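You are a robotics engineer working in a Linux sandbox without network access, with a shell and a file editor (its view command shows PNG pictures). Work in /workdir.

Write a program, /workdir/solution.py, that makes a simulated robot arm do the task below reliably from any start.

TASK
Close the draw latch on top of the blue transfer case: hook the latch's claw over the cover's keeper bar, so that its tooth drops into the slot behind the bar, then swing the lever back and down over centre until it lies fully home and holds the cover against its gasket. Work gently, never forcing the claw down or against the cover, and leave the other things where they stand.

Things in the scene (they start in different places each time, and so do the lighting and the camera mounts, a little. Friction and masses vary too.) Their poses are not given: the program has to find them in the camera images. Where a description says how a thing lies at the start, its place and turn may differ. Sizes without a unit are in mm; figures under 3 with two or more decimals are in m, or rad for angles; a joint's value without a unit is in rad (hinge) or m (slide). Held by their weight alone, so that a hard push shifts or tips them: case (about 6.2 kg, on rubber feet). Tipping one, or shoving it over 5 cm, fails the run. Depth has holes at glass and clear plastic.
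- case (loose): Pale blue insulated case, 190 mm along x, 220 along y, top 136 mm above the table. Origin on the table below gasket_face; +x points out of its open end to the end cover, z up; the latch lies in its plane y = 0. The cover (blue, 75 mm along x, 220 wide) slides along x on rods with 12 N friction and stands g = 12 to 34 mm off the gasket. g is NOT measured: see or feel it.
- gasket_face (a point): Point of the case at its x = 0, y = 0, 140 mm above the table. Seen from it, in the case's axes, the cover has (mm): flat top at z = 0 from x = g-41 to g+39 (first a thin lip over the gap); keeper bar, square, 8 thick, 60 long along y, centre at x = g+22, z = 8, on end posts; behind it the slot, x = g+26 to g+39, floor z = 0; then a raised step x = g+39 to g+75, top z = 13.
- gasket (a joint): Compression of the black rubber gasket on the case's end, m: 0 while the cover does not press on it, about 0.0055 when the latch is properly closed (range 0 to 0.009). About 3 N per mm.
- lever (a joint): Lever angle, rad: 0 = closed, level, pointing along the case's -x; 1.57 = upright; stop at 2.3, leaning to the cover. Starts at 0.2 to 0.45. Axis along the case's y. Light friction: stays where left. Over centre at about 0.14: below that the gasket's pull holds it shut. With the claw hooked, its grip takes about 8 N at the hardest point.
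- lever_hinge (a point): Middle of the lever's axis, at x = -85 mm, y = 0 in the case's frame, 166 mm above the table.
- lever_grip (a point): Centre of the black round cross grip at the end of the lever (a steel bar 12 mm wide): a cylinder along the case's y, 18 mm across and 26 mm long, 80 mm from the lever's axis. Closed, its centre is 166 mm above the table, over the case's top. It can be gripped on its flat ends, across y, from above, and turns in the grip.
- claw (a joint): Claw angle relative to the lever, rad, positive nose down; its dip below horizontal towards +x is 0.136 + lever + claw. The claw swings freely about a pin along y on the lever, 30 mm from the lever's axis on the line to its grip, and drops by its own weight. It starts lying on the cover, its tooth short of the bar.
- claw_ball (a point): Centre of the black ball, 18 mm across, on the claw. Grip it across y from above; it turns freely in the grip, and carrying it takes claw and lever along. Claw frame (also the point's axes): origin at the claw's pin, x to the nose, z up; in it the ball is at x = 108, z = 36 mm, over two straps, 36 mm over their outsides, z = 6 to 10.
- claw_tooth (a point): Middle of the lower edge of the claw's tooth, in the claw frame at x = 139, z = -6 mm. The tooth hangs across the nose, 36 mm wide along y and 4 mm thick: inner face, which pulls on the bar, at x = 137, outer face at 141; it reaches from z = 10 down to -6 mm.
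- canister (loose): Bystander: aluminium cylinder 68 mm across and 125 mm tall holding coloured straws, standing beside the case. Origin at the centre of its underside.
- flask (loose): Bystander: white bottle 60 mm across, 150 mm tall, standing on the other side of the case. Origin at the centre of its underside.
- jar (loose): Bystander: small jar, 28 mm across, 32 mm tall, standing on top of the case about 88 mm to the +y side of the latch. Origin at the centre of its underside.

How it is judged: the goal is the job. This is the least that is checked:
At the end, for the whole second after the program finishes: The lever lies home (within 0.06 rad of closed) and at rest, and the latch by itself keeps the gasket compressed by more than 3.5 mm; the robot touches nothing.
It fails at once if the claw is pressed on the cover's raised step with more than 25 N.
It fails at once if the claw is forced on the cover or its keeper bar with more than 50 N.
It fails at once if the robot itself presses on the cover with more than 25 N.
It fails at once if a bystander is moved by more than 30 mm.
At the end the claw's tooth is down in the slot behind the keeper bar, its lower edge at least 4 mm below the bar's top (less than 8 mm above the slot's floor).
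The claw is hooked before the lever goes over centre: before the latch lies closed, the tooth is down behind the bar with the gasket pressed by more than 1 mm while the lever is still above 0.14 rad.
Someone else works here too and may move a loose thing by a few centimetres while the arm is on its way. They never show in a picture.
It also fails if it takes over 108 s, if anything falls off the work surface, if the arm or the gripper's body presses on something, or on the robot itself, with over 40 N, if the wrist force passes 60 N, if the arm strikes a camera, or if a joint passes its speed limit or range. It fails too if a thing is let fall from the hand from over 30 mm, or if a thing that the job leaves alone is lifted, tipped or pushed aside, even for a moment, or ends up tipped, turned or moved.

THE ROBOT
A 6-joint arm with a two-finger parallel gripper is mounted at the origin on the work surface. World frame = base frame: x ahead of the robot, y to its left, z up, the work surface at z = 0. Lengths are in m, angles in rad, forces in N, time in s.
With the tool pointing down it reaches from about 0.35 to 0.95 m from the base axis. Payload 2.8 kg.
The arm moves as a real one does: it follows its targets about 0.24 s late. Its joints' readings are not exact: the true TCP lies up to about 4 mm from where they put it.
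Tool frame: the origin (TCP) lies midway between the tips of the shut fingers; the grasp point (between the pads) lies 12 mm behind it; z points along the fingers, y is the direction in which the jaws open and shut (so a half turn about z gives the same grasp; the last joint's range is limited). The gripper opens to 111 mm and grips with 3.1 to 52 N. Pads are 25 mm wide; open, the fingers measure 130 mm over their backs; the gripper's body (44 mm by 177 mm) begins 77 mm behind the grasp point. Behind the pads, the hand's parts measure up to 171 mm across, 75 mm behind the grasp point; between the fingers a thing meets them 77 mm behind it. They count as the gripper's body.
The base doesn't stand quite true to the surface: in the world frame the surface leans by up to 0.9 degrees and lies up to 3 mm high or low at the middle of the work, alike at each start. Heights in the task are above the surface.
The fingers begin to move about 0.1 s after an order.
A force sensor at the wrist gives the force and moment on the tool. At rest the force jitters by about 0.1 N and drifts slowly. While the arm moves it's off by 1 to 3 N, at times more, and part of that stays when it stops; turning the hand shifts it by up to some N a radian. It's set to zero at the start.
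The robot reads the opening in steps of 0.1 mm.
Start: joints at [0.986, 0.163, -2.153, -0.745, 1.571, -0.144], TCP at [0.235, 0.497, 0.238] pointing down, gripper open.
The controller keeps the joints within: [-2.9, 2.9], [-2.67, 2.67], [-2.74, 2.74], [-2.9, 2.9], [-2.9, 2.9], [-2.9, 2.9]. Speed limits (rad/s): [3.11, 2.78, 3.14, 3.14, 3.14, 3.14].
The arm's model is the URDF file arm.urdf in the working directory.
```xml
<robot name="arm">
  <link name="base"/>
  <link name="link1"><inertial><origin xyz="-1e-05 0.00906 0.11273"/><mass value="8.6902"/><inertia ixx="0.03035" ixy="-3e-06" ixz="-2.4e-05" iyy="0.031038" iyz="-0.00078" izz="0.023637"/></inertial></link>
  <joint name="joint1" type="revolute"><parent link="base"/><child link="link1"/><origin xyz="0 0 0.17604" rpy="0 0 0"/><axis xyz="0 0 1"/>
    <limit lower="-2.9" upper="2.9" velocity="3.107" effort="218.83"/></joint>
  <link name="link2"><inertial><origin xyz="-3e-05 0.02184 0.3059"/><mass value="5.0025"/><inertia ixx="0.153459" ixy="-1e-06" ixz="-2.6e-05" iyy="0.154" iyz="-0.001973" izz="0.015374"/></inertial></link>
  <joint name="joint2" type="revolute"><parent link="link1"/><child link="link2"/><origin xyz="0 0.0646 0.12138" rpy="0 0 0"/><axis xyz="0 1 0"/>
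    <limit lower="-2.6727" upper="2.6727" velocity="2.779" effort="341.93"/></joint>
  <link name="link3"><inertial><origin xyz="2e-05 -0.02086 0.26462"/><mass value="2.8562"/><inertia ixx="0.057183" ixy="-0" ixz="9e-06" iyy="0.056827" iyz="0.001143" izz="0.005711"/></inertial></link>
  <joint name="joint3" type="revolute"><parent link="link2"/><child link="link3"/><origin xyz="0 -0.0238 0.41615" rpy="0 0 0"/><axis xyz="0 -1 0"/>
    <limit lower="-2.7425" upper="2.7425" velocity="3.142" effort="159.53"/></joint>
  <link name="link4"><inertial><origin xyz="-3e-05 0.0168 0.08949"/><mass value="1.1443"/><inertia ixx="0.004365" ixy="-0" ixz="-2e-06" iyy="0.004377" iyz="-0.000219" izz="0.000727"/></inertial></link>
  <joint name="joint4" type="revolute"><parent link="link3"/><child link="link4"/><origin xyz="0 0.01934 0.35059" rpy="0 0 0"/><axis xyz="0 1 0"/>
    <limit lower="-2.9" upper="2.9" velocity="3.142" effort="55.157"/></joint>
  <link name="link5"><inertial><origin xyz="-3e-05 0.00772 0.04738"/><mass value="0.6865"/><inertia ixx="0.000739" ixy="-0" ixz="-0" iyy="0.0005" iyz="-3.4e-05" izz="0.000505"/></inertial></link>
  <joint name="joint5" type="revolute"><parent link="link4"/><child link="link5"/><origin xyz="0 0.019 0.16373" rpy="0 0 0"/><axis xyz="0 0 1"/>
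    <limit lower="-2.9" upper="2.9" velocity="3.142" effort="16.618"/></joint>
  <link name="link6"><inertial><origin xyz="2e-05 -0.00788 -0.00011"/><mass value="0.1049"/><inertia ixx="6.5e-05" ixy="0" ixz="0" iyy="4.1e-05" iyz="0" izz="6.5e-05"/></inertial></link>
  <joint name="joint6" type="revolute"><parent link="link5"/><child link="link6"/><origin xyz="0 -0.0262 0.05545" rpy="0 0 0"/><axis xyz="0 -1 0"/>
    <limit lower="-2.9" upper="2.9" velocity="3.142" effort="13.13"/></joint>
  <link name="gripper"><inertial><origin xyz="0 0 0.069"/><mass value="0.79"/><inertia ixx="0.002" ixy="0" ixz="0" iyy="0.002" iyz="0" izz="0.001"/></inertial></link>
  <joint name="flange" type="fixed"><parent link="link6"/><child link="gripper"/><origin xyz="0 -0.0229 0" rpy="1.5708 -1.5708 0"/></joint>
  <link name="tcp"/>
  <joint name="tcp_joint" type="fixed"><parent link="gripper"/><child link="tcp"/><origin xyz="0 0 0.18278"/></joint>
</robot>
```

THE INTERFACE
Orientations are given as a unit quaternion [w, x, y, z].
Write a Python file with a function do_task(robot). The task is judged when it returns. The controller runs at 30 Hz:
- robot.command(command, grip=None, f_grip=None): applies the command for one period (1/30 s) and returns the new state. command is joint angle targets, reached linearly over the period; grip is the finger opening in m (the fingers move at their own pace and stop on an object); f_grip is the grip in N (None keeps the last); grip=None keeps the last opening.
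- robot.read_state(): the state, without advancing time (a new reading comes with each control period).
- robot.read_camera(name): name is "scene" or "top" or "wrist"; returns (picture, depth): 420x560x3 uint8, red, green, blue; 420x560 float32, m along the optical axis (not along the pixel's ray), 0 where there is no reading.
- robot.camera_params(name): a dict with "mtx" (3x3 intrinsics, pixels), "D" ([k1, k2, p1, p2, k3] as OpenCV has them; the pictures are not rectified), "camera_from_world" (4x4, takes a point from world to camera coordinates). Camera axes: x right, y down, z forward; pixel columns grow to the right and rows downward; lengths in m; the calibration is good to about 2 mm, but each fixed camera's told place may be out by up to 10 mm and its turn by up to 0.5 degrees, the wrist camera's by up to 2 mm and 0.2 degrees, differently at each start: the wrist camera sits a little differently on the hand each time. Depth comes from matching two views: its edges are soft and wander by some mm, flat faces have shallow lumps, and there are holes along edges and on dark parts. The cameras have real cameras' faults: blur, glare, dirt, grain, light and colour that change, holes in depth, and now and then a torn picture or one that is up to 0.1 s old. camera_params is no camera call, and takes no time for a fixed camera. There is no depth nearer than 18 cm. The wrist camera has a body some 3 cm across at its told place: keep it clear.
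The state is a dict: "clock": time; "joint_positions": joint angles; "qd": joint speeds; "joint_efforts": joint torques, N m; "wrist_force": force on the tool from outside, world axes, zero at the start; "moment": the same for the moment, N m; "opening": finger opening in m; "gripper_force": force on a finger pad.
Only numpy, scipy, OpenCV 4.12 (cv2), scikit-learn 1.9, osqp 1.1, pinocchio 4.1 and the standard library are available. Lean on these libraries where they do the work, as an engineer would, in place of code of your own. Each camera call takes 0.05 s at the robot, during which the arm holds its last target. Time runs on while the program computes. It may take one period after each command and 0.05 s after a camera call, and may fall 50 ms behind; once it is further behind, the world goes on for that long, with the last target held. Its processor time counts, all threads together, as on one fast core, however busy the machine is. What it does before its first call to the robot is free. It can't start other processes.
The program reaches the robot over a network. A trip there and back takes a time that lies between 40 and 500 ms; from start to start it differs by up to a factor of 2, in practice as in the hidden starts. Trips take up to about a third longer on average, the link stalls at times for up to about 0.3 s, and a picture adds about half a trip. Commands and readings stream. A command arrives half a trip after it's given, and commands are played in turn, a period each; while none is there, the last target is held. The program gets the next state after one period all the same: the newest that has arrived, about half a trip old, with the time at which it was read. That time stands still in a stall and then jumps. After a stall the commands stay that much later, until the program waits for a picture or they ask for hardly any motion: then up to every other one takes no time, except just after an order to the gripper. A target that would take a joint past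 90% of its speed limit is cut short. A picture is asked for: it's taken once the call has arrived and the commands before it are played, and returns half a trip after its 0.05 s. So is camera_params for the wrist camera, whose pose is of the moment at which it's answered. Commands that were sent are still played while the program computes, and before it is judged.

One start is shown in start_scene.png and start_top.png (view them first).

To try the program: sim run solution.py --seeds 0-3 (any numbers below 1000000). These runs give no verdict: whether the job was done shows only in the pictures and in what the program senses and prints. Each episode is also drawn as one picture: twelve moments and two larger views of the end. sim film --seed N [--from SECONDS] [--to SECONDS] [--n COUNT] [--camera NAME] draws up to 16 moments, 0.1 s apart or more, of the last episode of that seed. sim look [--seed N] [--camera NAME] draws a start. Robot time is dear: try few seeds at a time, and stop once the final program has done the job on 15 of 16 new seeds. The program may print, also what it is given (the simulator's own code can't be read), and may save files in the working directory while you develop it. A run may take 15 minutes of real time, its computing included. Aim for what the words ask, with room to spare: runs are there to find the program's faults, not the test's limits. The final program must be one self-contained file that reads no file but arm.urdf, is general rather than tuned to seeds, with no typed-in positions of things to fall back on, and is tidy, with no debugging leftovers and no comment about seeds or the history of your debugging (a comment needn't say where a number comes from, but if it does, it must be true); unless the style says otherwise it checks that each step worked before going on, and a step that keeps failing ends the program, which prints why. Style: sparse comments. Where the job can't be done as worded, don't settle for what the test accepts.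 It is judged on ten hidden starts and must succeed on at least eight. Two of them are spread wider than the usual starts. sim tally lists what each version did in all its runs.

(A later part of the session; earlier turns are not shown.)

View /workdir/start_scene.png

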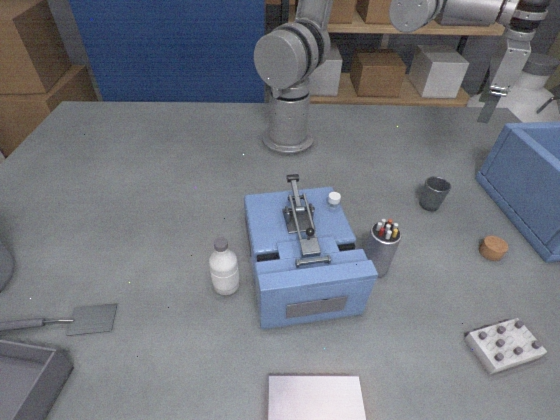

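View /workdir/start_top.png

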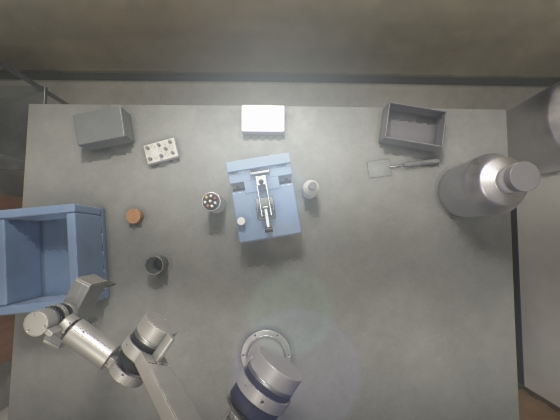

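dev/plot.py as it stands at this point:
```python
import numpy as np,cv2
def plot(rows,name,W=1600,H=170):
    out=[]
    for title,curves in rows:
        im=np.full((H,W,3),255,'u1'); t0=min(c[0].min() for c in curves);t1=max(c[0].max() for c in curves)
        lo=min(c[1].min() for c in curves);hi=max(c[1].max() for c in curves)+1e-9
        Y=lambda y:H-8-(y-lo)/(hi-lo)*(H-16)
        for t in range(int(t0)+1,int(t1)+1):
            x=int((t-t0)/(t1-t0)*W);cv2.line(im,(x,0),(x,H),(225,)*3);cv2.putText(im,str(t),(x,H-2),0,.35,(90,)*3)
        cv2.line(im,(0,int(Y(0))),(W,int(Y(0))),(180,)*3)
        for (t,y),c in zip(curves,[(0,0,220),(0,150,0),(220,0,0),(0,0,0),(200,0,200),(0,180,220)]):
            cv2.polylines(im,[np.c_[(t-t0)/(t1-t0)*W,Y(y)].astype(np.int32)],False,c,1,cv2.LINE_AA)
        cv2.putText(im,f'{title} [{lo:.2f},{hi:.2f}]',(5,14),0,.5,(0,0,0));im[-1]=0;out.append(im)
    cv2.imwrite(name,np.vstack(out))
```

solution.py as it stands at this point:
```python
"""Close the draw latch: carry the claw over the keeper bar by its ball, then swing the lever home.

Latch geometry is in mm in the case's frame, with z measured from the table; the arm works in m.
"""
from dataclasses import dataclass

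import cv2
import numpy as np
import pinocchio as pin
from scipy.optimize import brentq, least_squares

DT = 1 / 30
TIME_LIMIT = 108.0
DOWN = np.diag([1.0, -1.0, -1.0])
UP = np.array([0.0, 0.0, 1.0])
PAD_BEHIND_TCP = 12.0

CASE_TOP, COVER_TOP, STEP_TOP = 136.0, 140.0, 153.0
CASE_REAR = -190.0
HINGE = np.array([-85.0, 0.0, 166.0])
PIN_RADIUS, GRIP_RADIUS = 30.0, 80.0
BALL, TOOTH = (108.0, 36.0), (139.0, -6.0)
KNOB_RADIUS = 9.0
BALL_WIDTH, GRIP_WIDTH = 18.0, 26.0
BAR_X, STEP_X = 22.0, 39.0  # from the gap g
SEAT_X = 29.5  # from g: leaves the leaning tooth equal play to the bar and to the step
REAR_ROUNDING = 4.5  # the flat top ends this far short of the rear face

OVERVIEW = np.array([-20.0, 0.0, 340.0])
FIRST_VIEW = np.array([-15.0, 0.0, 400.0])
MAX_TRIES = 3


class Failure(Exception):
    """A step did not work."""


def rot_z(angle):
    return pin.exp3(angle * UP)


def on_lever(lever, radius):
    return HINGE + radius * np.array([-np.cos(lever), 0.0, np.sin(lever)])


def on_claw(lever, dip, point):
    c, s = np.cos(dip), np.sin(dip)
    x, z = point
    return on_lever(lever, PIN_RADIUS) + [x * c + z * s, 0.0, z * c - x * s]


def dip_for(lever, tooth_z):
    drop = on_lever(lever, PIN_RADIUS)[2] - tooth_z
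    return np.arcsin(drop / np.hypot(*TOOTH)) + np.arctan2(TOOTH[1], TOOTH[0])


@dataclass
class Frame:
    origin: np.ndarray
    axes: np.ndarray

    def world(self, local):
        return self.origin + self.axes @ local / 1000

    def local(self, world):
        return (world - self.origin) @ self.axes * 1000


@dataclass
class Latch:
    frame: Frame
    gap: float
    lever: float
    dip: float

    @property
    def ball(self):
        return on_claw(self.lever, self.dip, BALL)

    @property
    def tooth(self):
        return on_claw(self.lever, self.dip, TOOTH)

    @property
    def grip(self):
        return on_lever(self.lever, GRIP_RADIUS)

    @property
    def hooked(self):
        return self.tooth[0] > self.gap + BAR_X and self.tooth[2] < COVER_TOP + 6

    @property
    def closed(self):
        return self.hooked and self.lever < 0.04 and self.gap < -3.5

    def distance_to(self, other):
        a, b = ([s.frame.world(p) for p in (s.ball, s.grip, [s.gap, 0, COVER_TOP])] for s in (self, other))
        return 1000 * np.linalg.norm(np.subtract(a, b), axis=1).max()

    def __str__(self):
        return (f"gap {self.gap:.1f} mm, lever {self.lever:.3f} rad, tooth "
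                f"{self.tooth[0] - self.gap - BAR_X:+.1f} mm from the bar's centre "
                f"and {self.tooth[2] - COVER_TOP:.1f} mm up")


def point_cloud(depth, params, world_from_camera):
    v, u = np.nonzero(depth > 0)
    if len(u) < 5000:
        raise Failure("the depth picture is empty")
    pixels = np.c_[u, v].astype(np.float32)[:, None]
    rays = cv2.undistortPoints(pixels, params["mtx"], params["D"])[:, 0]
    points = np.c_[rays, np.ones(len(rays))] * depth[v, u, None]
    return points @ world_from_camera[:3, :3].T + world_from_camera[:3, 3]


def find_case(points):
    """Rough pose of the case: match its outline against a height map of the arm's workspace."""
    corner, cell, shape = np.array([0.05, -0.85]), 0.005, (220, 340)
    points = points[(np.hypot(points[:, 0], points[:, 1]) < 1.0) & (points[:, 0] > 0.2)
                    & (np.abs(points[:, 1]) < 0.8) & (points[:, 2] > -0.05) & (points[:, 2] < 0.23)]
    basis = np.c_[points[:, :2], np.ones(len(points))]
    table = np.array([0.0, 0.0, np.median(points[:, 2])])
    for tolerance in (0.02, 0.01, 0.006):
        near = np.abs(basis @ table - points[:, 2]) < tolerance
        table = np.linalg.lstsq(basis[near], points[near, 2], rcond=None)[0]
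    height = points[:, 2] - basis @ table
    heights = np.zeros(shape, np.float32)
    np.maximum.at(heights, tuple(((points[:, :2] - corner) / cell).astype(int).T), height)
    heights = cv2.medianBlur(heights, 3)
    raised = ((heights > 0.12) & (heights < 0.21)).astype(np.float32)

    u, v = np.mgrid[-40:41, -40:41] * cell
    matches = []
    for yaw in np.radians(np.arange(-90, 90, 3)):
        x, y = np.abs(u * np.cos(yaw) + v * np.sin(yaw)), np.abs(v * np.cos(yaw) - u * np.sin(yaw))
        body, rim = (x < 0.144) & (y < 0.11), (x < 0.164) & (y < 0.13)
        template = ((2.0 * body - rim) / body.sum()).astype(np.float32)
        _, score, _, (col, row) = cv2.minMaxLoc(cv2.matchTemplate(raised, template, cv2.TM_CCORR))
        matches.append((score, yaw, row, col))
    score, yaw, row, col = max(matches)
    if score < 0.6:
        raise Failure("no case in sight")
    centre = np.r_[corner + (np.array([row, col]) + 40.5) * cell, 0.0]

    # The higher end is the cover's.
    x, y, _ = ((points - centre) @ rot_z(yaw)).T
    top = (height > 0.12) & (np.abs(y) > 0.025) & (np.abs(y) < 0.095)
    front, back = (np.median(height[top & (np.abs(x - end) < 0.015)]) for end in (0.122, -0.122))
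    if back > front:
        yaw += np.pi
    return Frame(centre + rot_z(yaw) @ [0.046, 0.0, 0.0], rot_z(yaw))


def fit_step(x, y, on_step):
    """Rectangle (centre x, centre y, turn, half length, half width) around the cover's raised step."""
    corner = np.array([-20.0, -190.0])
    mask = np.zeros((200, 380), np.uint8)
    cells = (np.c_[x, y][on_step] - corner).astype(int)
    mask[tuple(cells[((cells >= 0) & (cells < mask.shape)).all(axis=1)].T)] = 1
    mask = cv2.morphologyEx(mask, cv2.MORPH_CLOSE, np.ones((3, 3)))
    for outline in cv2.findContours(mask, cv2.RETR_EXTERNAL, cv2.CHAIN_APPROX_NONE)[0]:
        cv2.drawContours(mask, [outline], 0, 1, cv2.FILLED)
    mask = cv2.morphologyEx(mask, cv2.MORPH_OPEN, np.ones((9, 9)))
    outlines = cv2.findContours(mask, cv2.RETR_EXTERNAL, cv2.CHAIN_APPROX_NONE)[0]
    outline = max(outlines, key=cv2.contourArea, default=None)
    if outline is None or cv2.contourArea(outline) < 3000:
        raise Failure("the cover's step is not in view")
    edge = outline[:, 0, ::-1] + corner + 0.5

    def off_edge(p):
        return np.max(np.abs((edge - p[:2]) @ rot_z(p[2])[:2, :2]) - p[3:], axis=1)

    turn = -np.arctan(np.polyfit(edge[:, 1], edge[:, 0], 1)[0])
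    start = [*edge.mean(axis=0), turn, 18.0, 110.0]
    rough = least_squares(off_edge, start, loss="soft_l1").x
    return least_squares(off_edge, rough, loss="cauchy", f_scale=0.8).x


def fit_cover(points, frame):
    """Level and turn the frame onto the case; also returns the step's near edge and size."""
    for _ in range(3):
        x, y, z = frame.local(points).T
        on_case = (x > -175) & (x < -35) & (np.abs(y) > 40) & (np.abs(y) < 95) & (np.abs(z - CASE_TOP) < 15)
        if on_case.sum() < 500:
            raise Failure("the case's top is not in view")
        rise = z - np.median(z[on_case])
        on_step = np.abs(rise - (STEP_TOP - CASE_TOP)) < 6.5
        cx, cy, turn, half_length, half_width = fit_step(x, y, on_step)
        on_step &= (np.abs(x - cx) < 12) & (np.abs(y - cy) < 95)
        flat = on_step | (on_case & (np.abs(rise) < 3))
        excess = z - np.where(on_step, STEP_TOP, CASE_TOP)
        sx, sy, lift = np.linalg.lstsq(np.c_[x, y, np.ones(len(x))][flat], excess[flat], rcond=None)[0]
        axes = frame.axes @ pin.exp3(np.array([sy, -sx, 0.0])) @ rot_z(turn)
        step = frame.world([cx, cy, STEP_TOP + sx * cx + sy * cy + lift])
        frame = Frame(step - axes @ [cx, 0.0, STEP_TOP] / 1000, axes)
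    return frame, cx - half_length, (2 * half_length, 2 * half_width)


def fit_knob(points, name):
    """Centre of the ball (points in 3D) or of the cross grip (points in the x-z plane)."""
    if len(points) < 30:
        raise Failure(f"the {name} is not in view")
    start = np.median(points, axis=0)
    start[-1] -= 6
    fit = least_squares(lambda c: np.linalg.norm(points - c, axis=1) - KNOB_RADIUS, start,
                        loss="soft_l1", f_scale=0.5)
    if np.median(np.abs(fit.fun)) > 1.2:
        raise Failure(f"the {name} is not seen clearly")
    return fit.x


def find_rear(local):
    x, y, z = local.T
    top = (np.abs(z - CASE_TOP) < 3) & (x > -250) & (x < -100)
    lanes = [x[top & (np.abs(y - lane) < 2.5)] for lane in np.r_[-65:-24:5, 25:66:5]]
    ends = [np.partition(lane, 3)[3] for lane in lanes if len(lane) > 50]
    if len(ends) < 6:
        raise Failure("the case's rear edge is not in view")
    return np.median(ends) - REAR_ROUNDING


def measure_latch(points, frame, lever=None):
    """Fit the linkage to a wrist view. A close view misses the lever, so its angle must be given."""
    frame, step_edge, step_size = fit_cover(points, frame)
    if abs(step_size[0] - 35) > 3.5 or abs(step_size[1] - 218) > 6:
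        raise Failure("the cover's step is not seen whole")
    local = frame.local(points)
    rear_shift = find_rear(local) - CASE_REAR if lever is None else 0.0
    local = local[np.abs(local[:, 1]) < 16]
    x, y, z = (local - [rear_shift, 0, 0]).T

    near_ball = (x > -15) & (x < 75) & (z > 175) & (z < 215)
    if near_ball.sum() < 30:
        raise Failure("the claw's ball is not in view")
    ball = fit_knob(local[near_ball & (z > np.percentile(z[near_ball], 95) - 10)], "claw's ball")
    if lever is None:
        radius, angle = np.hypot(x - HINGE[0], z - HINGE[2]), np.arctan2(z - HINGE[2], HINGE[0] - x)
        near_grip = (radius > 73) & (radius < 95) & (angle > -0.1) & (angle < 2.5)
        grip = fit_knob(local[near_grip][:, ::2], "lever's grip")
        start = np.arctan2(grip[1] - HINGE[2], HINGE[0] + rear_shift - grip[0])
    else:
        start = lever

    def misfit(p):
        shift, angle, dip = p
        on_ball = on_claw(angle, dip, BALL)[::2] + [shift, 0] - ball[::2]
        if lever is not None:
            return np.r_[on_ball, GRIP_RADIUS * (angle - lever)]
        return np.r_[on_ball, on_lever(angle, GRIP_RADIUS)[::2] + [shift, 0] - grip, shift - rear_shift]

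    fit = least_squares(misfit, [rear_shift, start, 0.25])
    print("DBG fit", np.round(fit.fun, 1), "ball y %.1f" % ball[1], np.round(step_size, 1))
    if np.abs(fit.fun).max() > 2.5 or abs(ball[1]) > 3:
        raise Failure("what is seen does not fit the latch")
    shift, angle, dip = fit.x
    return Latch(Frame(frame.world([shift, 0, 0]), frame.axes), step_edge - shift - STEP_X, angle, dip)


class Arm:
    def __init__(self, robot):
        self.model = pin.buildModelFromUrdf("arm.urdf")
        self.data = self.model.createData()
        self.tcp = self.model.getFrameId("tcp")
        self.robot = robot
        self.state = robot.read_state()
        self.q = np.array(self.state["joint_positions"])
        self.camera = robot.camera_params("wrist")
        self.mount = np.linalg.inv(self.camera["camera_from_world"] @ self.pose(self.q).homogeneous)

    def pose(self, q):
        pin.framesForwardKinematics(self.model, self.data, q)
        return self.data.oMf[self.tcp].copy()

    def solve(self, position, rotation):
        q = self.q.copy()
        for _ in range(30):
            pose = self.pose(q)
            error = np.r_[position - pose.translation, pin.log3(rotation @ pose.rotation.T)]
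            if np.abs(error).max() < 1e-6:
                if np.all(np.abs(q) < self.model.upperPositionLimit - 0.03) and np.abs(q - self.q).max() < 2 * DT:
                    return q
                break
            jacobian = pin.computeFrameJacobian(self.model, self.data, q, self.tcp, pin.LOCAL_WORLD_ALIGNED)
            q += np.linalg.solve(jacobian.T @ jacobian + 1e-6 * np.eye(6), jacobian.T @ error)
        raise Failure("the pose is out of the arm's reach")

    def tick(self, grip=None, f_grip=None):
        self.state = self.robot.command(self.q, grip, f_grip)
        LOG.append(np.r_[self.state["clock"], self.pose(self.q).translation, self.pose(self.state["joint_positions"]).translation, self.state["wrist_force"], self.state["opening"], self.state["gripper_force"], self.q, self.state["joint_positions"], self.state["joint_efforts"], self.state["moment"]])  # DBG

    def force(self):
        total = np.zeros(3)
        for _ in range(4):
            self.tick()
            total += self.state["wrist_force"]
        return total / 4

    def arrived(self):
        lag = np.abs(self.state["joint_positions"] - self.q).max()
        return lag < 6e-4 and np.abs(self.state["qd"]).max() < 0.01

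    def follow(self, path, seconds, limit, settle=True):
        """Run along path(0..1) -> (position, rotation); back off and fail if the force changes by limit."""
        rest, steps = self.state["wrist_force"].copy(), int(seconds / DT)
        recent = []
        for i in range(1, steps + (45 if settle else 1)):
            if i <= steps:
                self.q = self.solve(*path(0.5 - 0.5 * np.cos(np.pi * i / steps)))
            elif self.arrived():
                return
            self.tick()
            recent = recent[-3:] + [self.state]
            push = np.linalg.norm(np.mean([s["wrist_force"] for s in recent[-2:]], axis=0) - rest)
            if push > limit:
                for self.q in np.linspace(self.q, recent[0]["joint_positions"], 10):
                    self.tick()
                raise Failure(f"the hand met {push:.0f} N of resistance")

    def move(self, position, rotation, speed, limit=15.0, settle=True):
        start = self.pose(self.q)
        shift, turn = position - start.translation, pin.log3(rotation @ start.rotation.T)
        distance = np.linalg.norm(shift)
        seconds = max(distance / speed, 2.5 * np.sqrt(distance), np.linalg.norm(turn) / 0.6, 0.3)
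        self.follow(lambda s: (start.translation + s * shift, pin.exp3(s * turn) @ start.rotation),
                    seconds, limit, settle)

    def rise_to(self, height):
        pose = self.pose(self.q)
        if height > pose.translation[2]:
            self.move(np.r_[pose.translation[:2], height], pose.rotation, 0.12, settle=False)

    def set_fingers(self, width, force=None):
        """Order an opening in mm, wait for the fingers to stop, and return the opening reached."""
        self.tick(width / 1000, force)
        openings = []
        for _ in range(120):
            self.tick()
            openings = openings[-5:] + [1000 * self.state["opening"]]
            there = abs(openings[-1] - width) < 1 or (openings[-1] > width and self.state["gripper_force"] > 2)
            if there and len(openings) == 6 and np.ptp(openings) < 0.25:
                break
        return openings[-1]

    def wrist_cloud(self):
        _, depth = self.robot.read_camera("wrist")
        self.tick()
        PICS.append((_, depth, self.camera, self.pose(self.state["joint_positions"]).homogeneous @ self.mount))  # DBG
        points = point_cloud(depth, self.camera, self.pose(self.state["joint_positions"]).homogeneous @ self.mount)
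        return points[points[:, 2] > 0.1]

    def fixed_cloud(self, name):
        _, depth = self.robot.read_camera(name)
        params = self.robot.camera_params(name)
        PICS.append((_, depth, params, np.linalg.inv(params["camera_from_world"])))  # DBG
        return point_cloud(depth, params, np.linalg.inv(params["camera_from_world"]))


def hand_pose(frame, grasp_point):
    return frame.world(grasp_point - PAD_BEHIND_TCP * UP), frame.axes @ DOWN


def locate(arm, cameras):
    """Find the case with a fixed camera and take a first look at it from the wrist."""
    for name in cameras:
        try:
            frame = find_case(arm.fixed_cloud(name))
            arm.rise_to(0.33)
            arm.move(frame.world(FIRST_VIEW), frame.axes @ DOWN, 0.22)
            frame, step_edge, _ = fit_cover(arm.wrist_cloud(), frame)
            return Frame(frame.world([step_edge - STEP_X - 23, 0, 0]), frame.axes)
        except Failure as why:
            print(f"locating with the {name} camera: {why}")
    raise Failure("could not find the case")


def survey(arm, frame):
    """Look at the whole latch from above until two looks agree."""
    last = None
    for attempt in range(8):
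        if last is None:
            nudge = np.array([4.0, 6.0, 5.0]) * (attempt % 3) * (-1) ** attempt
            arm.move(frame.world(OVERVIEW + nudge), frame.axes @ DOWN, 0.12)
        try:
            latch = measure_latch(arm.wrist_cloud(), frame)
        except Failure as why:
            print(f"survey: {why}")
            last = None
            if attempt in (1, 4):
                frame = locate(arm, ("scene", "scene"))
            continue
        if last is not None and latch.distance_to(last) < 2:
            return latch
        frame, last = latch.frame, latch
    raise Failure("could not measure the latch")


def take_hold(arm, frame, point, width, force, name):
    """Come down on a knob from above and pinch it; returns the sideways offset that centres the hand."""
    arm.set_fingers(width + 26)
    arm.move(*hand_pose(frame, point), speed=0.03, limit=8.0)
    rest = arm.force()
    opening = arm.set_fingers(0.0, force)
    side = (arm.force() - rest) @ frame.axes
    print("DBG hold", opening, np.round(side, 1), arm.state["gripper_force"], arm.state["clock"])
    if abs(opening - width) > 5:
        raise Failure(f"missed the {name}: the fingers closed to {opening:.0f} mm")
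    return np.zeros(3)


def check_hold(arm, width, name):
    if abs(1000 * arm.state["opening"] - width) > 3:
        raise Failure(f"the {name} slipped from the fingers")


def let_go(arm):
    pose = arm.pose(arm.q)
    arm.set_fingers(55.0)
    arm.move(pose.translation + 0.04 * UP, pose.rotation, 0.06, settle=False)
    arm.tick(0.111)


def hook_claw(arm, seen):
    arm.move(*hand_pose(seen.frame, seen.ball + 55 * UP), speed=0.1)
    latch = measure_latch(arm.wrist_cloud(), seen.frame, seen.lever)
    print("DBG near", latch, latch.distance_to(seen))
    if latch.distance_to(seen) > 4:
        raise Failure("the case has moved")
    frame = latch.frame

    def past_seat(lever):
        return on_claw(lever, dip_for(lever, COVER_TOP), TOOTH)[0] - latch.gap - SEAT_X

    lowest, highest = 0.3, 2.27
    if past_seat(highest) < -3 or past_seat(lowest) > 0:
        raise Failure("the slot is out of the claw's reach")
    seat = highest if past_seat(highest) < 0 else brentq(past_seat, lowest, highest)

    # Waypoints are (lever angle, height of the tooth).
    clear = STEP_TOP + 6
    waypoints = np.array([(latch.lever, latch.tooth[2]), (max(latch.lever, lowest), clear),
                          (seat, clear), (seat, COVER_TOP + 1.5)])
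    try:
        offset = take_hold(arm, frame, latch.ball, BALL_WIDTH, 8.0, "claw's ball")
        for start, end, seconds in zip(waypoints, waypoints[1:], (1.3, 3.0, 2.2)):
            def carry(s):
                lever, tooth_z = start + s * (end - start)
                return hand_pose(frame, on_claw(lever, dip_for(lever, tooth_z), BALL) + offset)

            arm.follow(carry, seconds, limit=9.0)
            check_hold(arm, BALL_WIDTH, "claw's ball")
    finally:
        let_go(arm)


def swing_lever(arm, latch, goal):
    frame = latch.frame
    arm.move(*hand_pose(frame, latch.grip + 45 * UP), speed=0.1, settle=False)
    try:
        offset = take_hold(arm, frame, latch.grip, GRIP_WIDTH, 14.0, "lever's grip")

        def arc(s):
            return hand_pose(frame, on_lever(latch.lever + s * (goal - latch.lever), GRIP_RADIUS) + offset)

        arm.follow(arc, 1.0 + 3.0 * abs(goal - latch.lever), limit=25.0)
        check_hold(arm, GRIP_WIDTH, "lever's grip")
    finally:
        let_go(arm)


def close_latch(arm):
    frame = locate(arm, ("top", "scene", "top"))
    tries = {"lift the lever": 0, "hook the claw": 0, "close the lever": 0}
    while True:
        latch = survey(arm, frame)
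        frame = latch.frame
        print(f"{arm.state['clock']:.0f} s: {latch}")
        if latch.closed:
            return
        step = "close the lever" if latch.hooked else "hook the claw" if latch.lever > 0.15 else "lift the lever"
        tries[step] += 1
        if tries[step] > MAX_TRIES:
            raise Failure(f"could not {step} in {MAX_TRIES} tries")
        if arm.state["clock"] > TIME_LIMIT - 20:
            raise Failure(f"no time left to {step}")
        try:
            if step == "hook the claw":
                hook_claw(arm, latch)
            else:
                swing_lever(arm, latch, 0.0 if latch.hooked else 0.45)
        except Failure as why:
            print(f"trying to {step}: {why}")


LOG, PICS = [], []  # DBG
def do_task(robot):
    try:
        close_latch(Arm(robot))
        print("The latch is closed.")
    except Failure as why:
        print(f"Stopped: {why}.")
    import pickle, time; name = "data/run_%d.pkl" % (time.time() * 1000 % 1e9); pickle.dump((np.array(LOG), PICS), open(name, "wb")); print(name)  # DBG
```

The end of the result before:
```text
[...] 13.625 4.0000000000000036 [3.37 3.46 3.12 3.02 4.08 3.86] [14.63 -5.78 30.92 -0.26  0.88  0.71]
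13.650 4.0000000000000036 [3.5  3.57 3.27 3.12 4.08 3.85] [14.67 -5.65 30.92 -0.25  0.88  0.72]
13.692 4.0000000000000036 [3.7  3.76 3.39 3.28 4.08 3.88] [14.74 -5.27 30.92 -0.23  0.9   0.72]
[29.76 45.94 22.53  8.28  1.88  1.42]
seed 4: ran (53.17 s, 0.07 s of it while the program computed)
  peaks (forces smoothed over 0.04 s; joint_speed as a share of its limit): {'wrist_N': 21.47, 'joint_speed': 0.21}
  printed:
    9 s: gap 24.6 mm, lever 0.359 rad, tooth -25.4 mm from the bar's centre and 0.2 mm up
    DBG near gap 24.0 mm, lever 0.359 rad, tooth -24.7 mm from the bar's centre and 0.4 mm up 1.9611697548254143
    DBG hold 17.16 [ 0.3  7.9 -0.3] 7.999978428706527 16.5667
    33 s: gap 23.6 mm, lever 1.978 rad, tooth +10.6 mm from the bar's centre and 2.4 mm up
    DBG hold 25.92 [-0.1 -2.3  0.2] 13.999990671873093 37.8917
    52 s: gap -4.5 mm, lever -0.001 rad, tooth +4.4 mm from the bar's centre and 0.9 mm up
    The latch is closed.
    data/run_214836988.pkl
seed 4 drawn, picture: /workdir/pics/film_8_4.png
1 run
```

```bash
cd /workdir; cat > dev/pl.py <<'E'
from plot import *
import sys,pickle
L,P=pickle.load(open(sys.argv[1],'rb'));a,b=map(float,sys.argv[2:4]);L=L[(L[:,0]>a)&(L[:,0]<b)];t=L[:,0];r=[]
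r.append(('F',[(t,L[:,7+j]) for j in range(3)]+[(t,np.linalg.norm(L[:,7:10],axis=1))]))
for j in range(4):
    r.append((f'q{j+1} mrad',[(t,(L[:,12+j]-L[0,12+j])*1e3),(t,(L[:,18+j]-L[0,12+j])*1e3)]))
    r.append((f'tau{j+1}',[(t,L[:,24+j])]))
plot(r,sys.argv[4])
E
python3 dev/pl.py data/run_214836988.pkl 14 29 m0.png;python3 dev/pl.py data/run_214836988.pkl 36 48 m1.png
```

View /workdir/m0.png

View /workdir/m1.png

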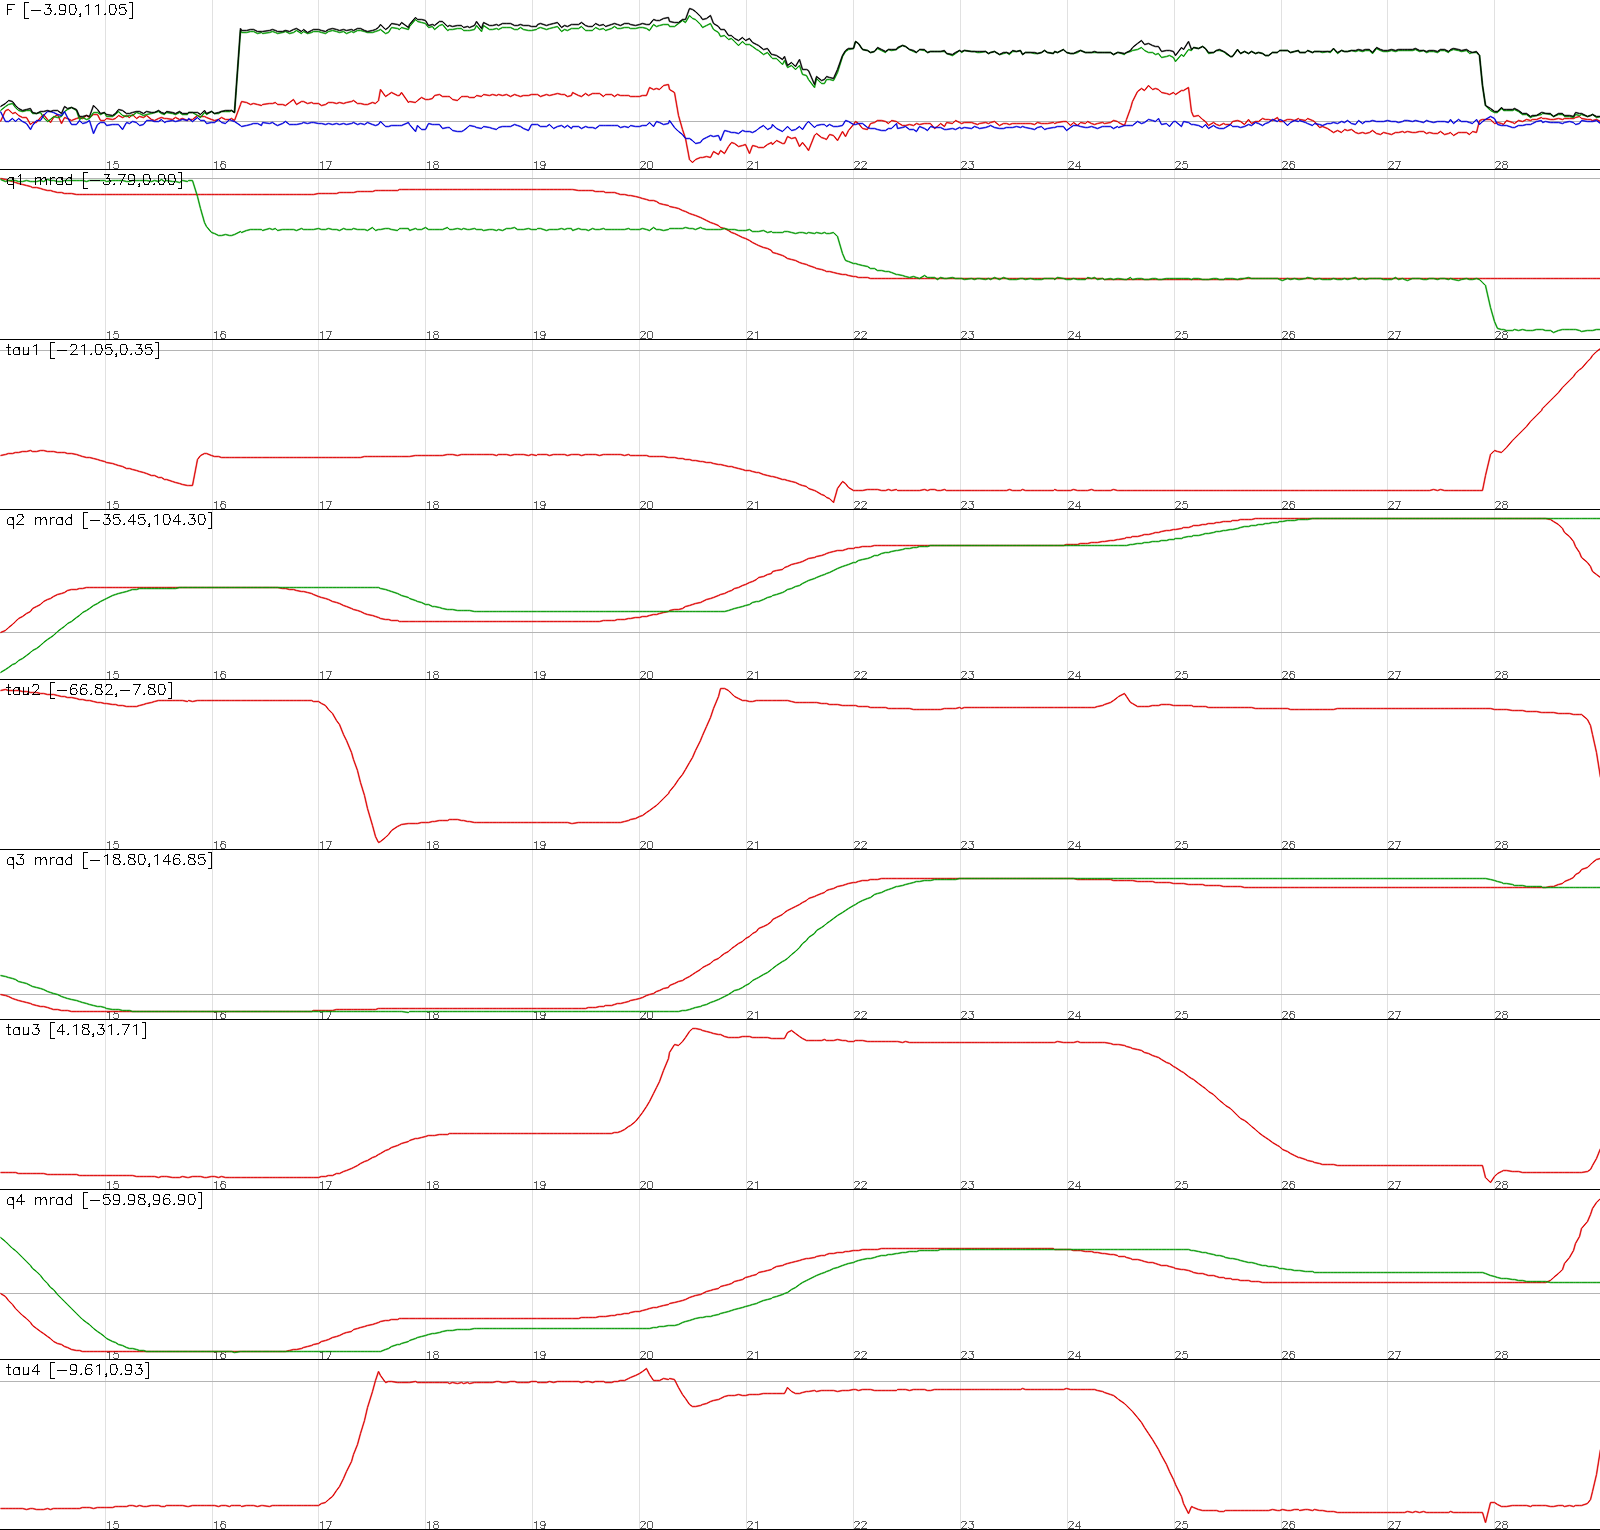

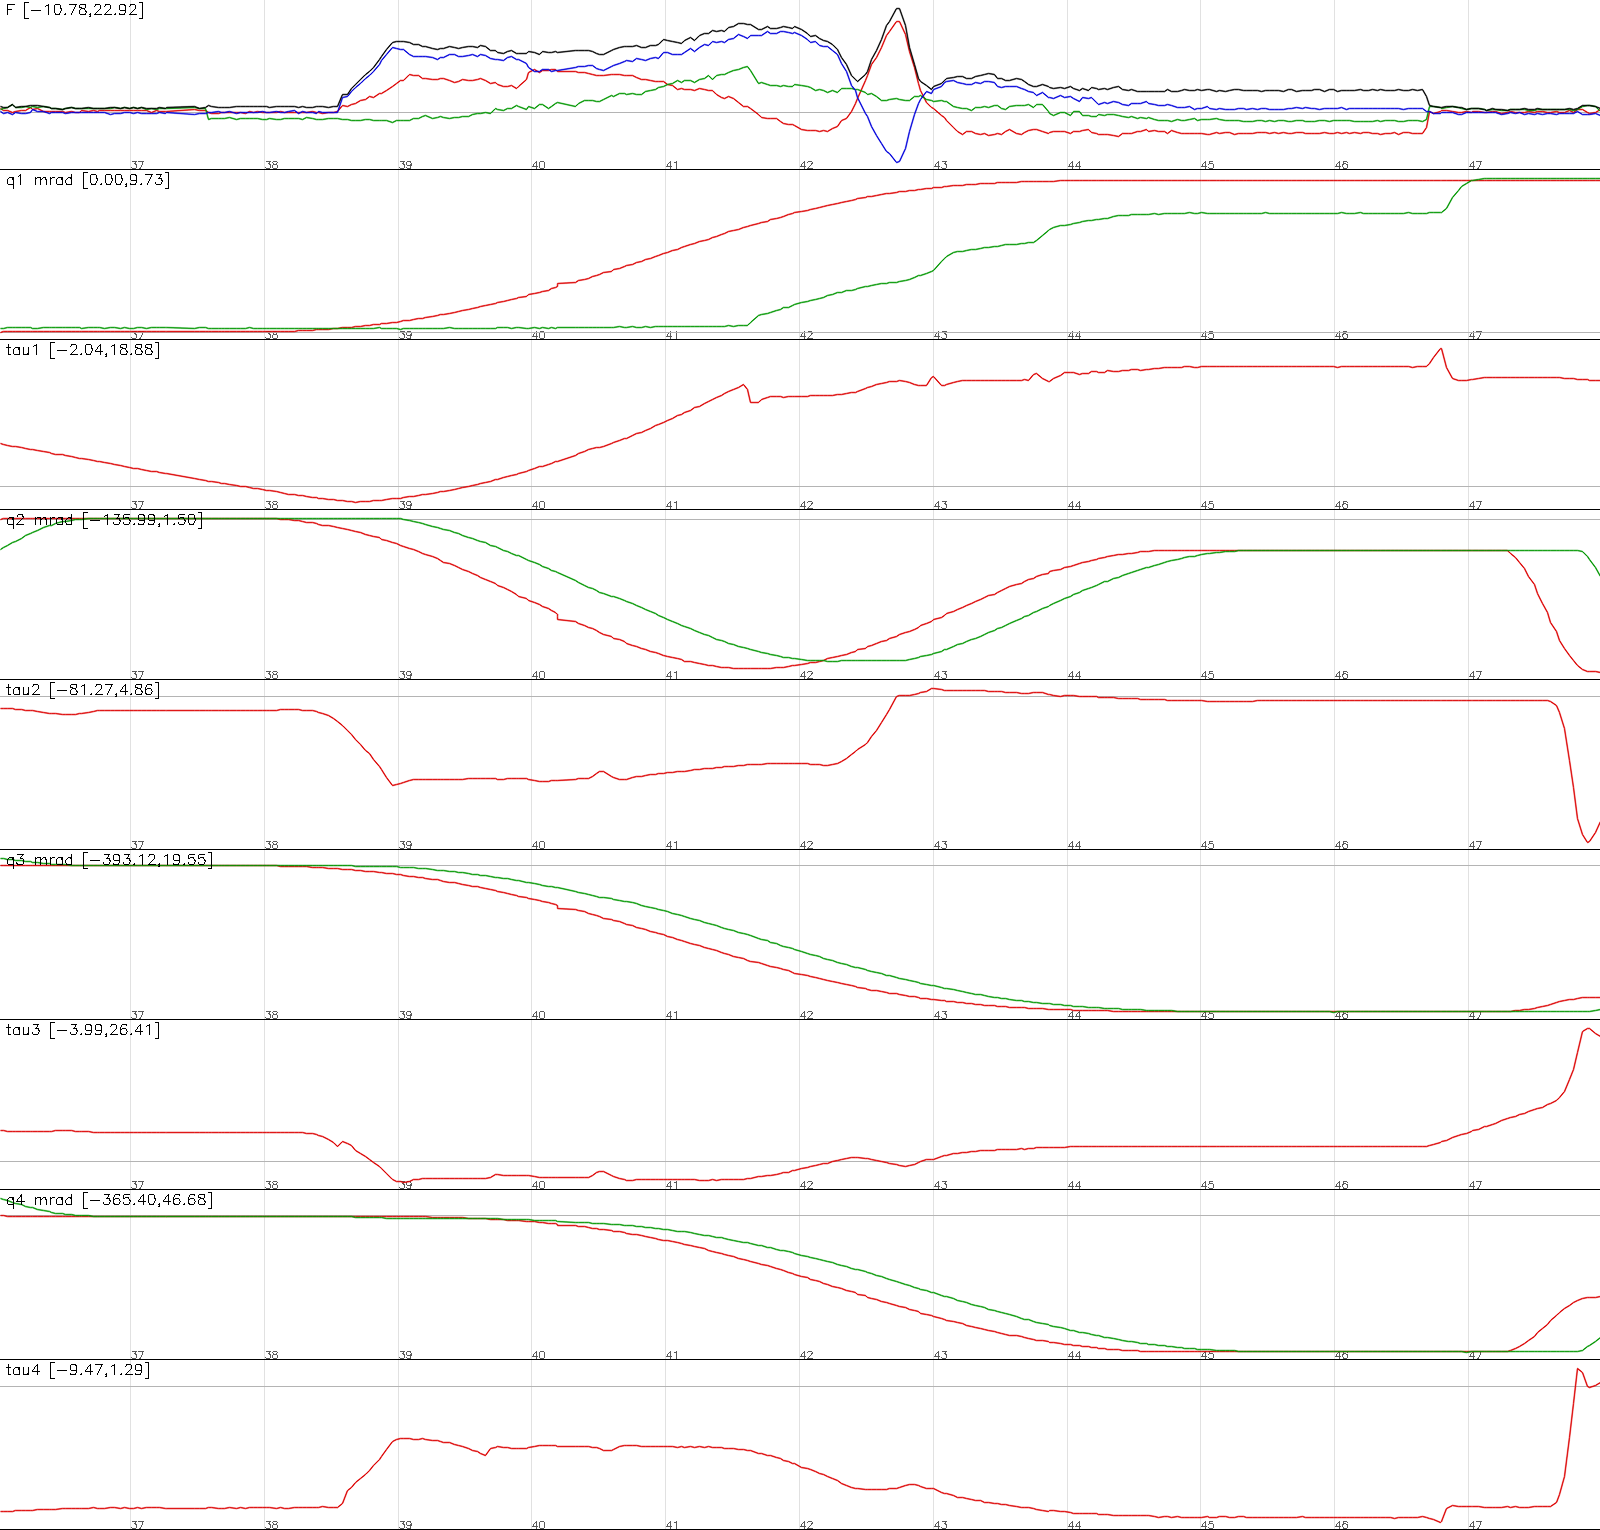

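```bash
cd /workdir; cat > dev/ed.py <<'E'
s=open('solution.py').read()
def between(a,b,new):
    global s
    i=s.index(a); j=s.index(b,i); s=s[:i]+new+s[j:]
def rep(a,b):
    global s
    assert s.count(a)==1,a; s=s.replace(a,b)
rep("from scipy.optimize","from scipy.ndimage import uniform_filter1d\nfrom scipy.optimize")
rep("PAD_BEHIND_TCP = 12.0\n","""PAD_BEHIND_TCP = 12.0
# Under load, friction stalls a reversing joint until its target has moved this far (rad).
JOINT_PLAY = np.array([0.008, 0.008, 0.008, 0.008, 0.0, 0.0])
SIDE_STIFFNESS = 7.0  # N per mm that the closed fingers are off centre
""")
rep("self.gap < -3.5","self.gap < -2.5")
between("    def solve(","    def tick(",'''    def solve(self, position, rotation, q):
        for _ in range(60):
            pose = self.pose(q)
            error = np.r_[position - pose.translation, pin.log3(rotation @ pose.rotation.T)]
            if np.abs(error).max() < 1e-6 and np.all(np.abs(q) < self.model.upperPositionLimit - 0.03):
                return q
            jacobian = pin.computeFrameJacobian(self.model, self.data, q, self.tcp, pin.LOCAL_WORLD_ALIGNED)
            q = q + np.linalg.solve(jacobian.T @ jacobian + 1e-6 * np.eye(6), jacobian.T @ error)
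        raise Failure("the pose is out of the arm's reach")

    def plan(self, path, seconds):
        """Joint targets that ease along path(0..1) -> (position, rotation)."""
        targets = [self.q]
        for s in ease(seconds):
            targets.append(self.solve(*path(s), targets[-1]))
        return np.array(targets[1:])

''')
between("    def follow(","    def rise_to(",'''    def follow(self, targets, limit, settle=True):
        """Play the targets; back off and fail if the wrist force changes by more than limit."""
        if np.abs(np.diff(np.vstack([self.q, targets]), axis=0)).max() > 2.0 * DT:
            raise Failure("the path is too fast for the joints")
        rest, recent = self.state["wrist_force"].copy(), []
        for i in range(len(targets) + (45 if settle else 0)):
            if i < len(targets):
                self.q = targets[i]
            elif self.arrived():
                return
            self.tick()
            recent = recent[-3:] + [self.state]
            push = np.linalg.norm(np.mean([s["wrist_force"] for s in recent[-2:]], axis=0) - rest)
            if push > limit:
                for q in np.linspace(self.q, recent[0]["joint_positions"], 10):
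                    self.q = q
                    self.tick()
                raise Failure(f"the hand met {push:.0f} N of resistance")

    def move(self, position, rotation, speed, limit=15.0, settle=True):
        start = self.pose(self.q)
        shift, turn = position - start.translation, pin.log3(rotation @ start.rotation.T)
        distance = np.linalg.norm(shift)
        seconds = max(distance / speed, 2.5 * np.sqrt(distance), np.linalg.norm(turn) / 0.6, 0.3)
        targets = self.plan(lambda s: (start.translation + s * shift, pin.exp3(s * turn) @ start.rotation), seconds)
        self.follow(targets, limit, settle)

''')
rep("def on_lever(",'''def ease(seconds):
    return 0.5 - 0.5 * np.cos(np.linspace(0, np.pi, int(seconds / DT) + 1)[1:])


def on_lever(''')
rep("        self.camera = robot","        self.side_trim = 0.0\n        self.camera = robot")
rep("    def wrist_cloud(",'''    def grasp_pose(self, frame, point):
        return frame.world(point + [0.0, self.side_trim, -PAD_BEHIND_TCP]), frame.axes @ DOWN

    def wrist_cloud(''')
between("def hand_pose(","def locate(","")
between("def take_hold(","def check_hold(",'''def take_hold(arm, frame, point, towards, width, force, name):
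    """Pinch a knob, centred by feel, with the joints' play taken up for a move towards another point."""
    arm.set_fingers(width + 30)
    for attempt in range(3):
        there = arm.solve(*arm.grasp_pose(frame, point), arm.q)
        heading = np.sign(arm.solve(*arm.grasp_pose(frame, towards), there) - there)
        run_up = arm.pose(there - 0.6 * JOINT_PLAY * heading)
        arm.move(run_up.translation, run_up.rotation, speed=0.03, limit=8.0)
        arm.follow(arm.q + np.outer(ease(0.4), there - arm.q), limit=8.0)
        rest = arm.force()
        opening = arm.set_fingers(0.0, force)
        side = (arm.force() - rest) @ frame.axes[:, 1]
        print("DBG hold", opening, np.round(side, 1), "trim %.1f" % arm.side_trim, arm.state["clock"], np.round(1e3*(arm.state["joint_positions"]-arm.q),1))
        if not -3 < opening - width < 8:
            raise Failure(f"missed the {name}: the fingers closed to {opening:.0f} mm")
        if abs(side) < 5 or attempt == 2:
            return
        arm.side_trim += side / SIDE_STIFFNESS + np.sign(side) * max(opening - width, 0) / 2
        arm.set_fingers(width + 20)


''')
rep("if abs(1000 * arm.state[\"opening\"] - width) > 3:","if 1000 * arm.state[\"opening\"] < width - 3:")
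rep("*hand_pose(seen.frame","*arm.grasp_pose(seen.frame")
between("    # Waypoints are","def close_latch(",'''    def ball_at(lever, tooth_z):
        return on_claw(lever, dip_for(lever, tooth_z), BALL)

    def carry(start, end, seconds, settle=True):
        """Move the claw between two (lever angle, tooth height) states."""
        start, end = np.array(start), np.array(end)
        targets = arm.plan(lambda s: arm.grasp_pose(frame, ball_at(*(start + s * (end - start)))), seconds)
        arm.follow(targets, 14.0, settle)
        check_hold(arm, BALL_WIDTH, "claw's ball")
        print("DBG carry", np.round(frame.local(arm.pose(arm.state["joint_positions"]).translation) - frame.local(arm.pose(arm.q).translation), 1), np.round(arm.state["wrist_force"] @ frame.axes, 1))

    lifted, over_slot = (max(latch.lever, lowest), STEP_TOP + 10), (seat, STEP_TOP + 10)
    try:
        take_hold(arm, frame, latch.ball, latch.ball + [np.sign(seat - latch.lever) * 20, 0, 0],
                  BALL_WIDTH, 9.0, "claw's ball")
        carry((latch.lever, latch.tooth[2]), lifted, 1.6, settle=False)
        carry(lifted, over_slot, 3.2)
        carry(over_slot, (seat, COVER_TOP + 1), 2.6)
    finally:
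        let_go(arm)


def swing_lever(arm, latch, goal):
    frame, sweep = latch.frame, goal - latch.lever

    def arc(s):
        return on_lever(latch.lever + s * sweep, GRIP_RADIUS)

    arm.move(*arm.grasp_pose(frame, latch.grip + 40 * UP), speed=0.1, settle=False)
    try:
        take_hold(arm, frame, latch.grip, arc(0.02), GRIP_WIDTH, 16.0, "lever's grip")
        targets = arm.plan(lambda s: arm.grasp_pose(frame, arc(s)), 1.0 + 3.5 * abs(sweep))
        heading = np.sign(np.gradient(targets, axis=0))
        targets += JOINT_PLAY * (uniform_filter1d(heading, 7, axis=0, mode="nearest") - heading[0]) / 2
        arm.follow(targets, limit=28.0)
        check_hold(arm, GRIP_WIDTH, "lever's grip")
    finally:
        let_go(arm)


''')
open('solution.py','w').write(s)
E
python3 dev/ed.py; sim run solution.py --seeds 3-5 | grep -v "DBG fit"
```

```text
seed 3: ran (76.21 s, 0.12 s of it while the program computed)
  peaks (forces smoothed over 0.04 s; joint_speed as a share of its limit): {'wrist_N': 20.78, 'joint_speed': 0.21}
  printed:
    8 s: gap 13.4 mm, lever 0.318 rad, tooth -14.3 mm from the bar's centre and 0.1 mm up
    DBG near gap 14.1 mm, lever 0.318 rad, tooth -15.0 mm from the bar's centre and 0.0 mm up 0.5619353312614316
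    DBG hold 17.04 0.2 trim 0.0 17.0333 [ 0.  -0.1  0.  -0.  -0.2  0.2]
    DBG carry [ 0.6  0.9 -5.7] [ -3.6 -10.4  -2.1]
    DBG carry [-0.1  0.1  0. ] [-1.5  1.5 -0.7]
    trying to hook the claw: the hand met 14 N of resistance
    29 s: gap 13.3 mm, lever 1.724 rad, tooth +16.8 mm from the bar's centre and 13.4 mm up
    DBG near gap 13.8 mm, lever 1.724 rad, tooth +16.3 mm from the bar's centre and 13.1 mm up 1.069574158971954
    DBG hold 17.04 0.8 trim 0.0 37.725 [ 0.   0.2 -0.   0.2 -0.5  0. ]
    DBG carry [-1.2  0.1 -3.1] [-0.6 -1.1 -0.9]
    DBG carry [ 0.2  0.  -0. ] [ 1.3 -0.7 -0.6]
    DBG carry [-0.1 -0.3  0.2] [ 1.2  2.4 -0.6]
    50 s: gap 11.8 mm, lever 1.584 rad, tooth +9.1 mm from the bar's centre and 0.2 mm up
    DBG hold 25.92 -6.0 trim 0.0 56.4417 [-1.1  0.2 -0.  -0.8 -1.8 -0.2]
    DBG hold 25.92 -1.6 trim -0.9 61.075 [-0.2  0.2  0.  -0.3 -1.  -0.3]
    75 s: gap -5.7 mm, lever -0.013 rad, tooth +5.6 mm from the bar's centre and 1.3 mm up
    The latch is closed.
    data/run_215097650.pkl
seed 4: ran (54.13 s, 0.07 s of it while the program computed)
  peaks (forces smoothed over 0.04 s; joint_speed as a share of its limit): {'wrist_N': 26.33, 'joint_speed': 0.21}
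  printed:
    9 s: gap 24.6 mm, lever 0.359 rad, tooth -25.4 mm from the bar's centre and 0.2 mm up
    DBG near gap 23.6 mm, lever 0.359 rad, tooth -24.3 mm from the bar's centre and 0.6 mm up 1.9535361782826388
    DBG hold 17.04 2.3 trim 0.0 18.0167 [ 0.  -0.1  0.  -0.   0.2  0. ]
    DBG carry [ 0.7 -0.  -4.9] [-3.7  3.9 -1.8]
    DBG carry [-0.1  0.1  0. ] [-1.   4.2 -0.4]
    DBG carry [-0.   0.   0.2] [ 2.1  5.5 -0.2]
    31 s: gap 23.4 mm, lever 1.897 rad, tooth +7.5 mm from the bar's centre and 0.5 mm up
    DBG hold 25.92 -4.2 trim 0.0 38.1 [-0.1  0.2  0.   0.1 -1.7 -0. ]
    53 s: gap -4.7 mm, lever -0.004 rad, tooth +4.5 mm from the bar's centre and 0.7 mm up
    The latch is closed.
    data/run_215072089.pkl
seed 5: ran (64.4 s, 0.16 s of it while the program computed)
  peaks (forces smoothed over 0.04 s; joint_speed as a share of its limit): {'wrist_N': 20.23, 'joint_speed': 0.22}
  printed:
    8 s: gap 13.6 mm, lever 0.276 rad, tooth -14.7 mm from the bar's centre and -0.1 mm up
    DBG near gap 13.2 mm, lever 0.276 rad, tooth -14.1 mm from the bar's centre and 0.2 mm up 0.5214654356619658
    DBG hold 17.16 10.4 trim 0.0 17.2417 [ 0.2 -0.1  0.1 -0.   1.4 -0. ]
    DBG hold 17.04 -1.1 trim 1.5 22.4333 [-0.  0.  0. -0. -0.  0.]
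    DBG carry [ 0.7 -0.  -4.7] [-3.4 -2.1 -1.4]
    DBG carry [ 0.  -0.1  0. ] [-0.8  0.9 -0.6]
    DBG carry [ 0.  -0.2  0.1] [ 1.9  2.4 -0.2]
    37 s: gap 13.3 mm, lever 1.574 rad, tooth +7.3 mm from the bar's centre and 0.3 mm up
    DBG hold 25.92 -11.9 trim 1.5 43.975 [-0.2  0.  -0.  -0.1 -3.2 -0. ]
    DBG hold 25.92 1.8 trim -0.2 49.1583 [ 0.3 -0.   0.  -0.   0.1 -0. ]
    63 s: gap -5.3 mm, lever -0.008 rad, tooth +5.2 mm from the bar's centre and 0.5 mm up
    The latch is closed.
    data/run_215082252.pkl
seed 3 drawn, picture: /workdir/pics/film_11_3.png
seed 4 drawn, picture: /workdir/pics/film_11_4.png
seed 5 drawn, picture: /workdir/pics/film_11_5.png
3 run
```

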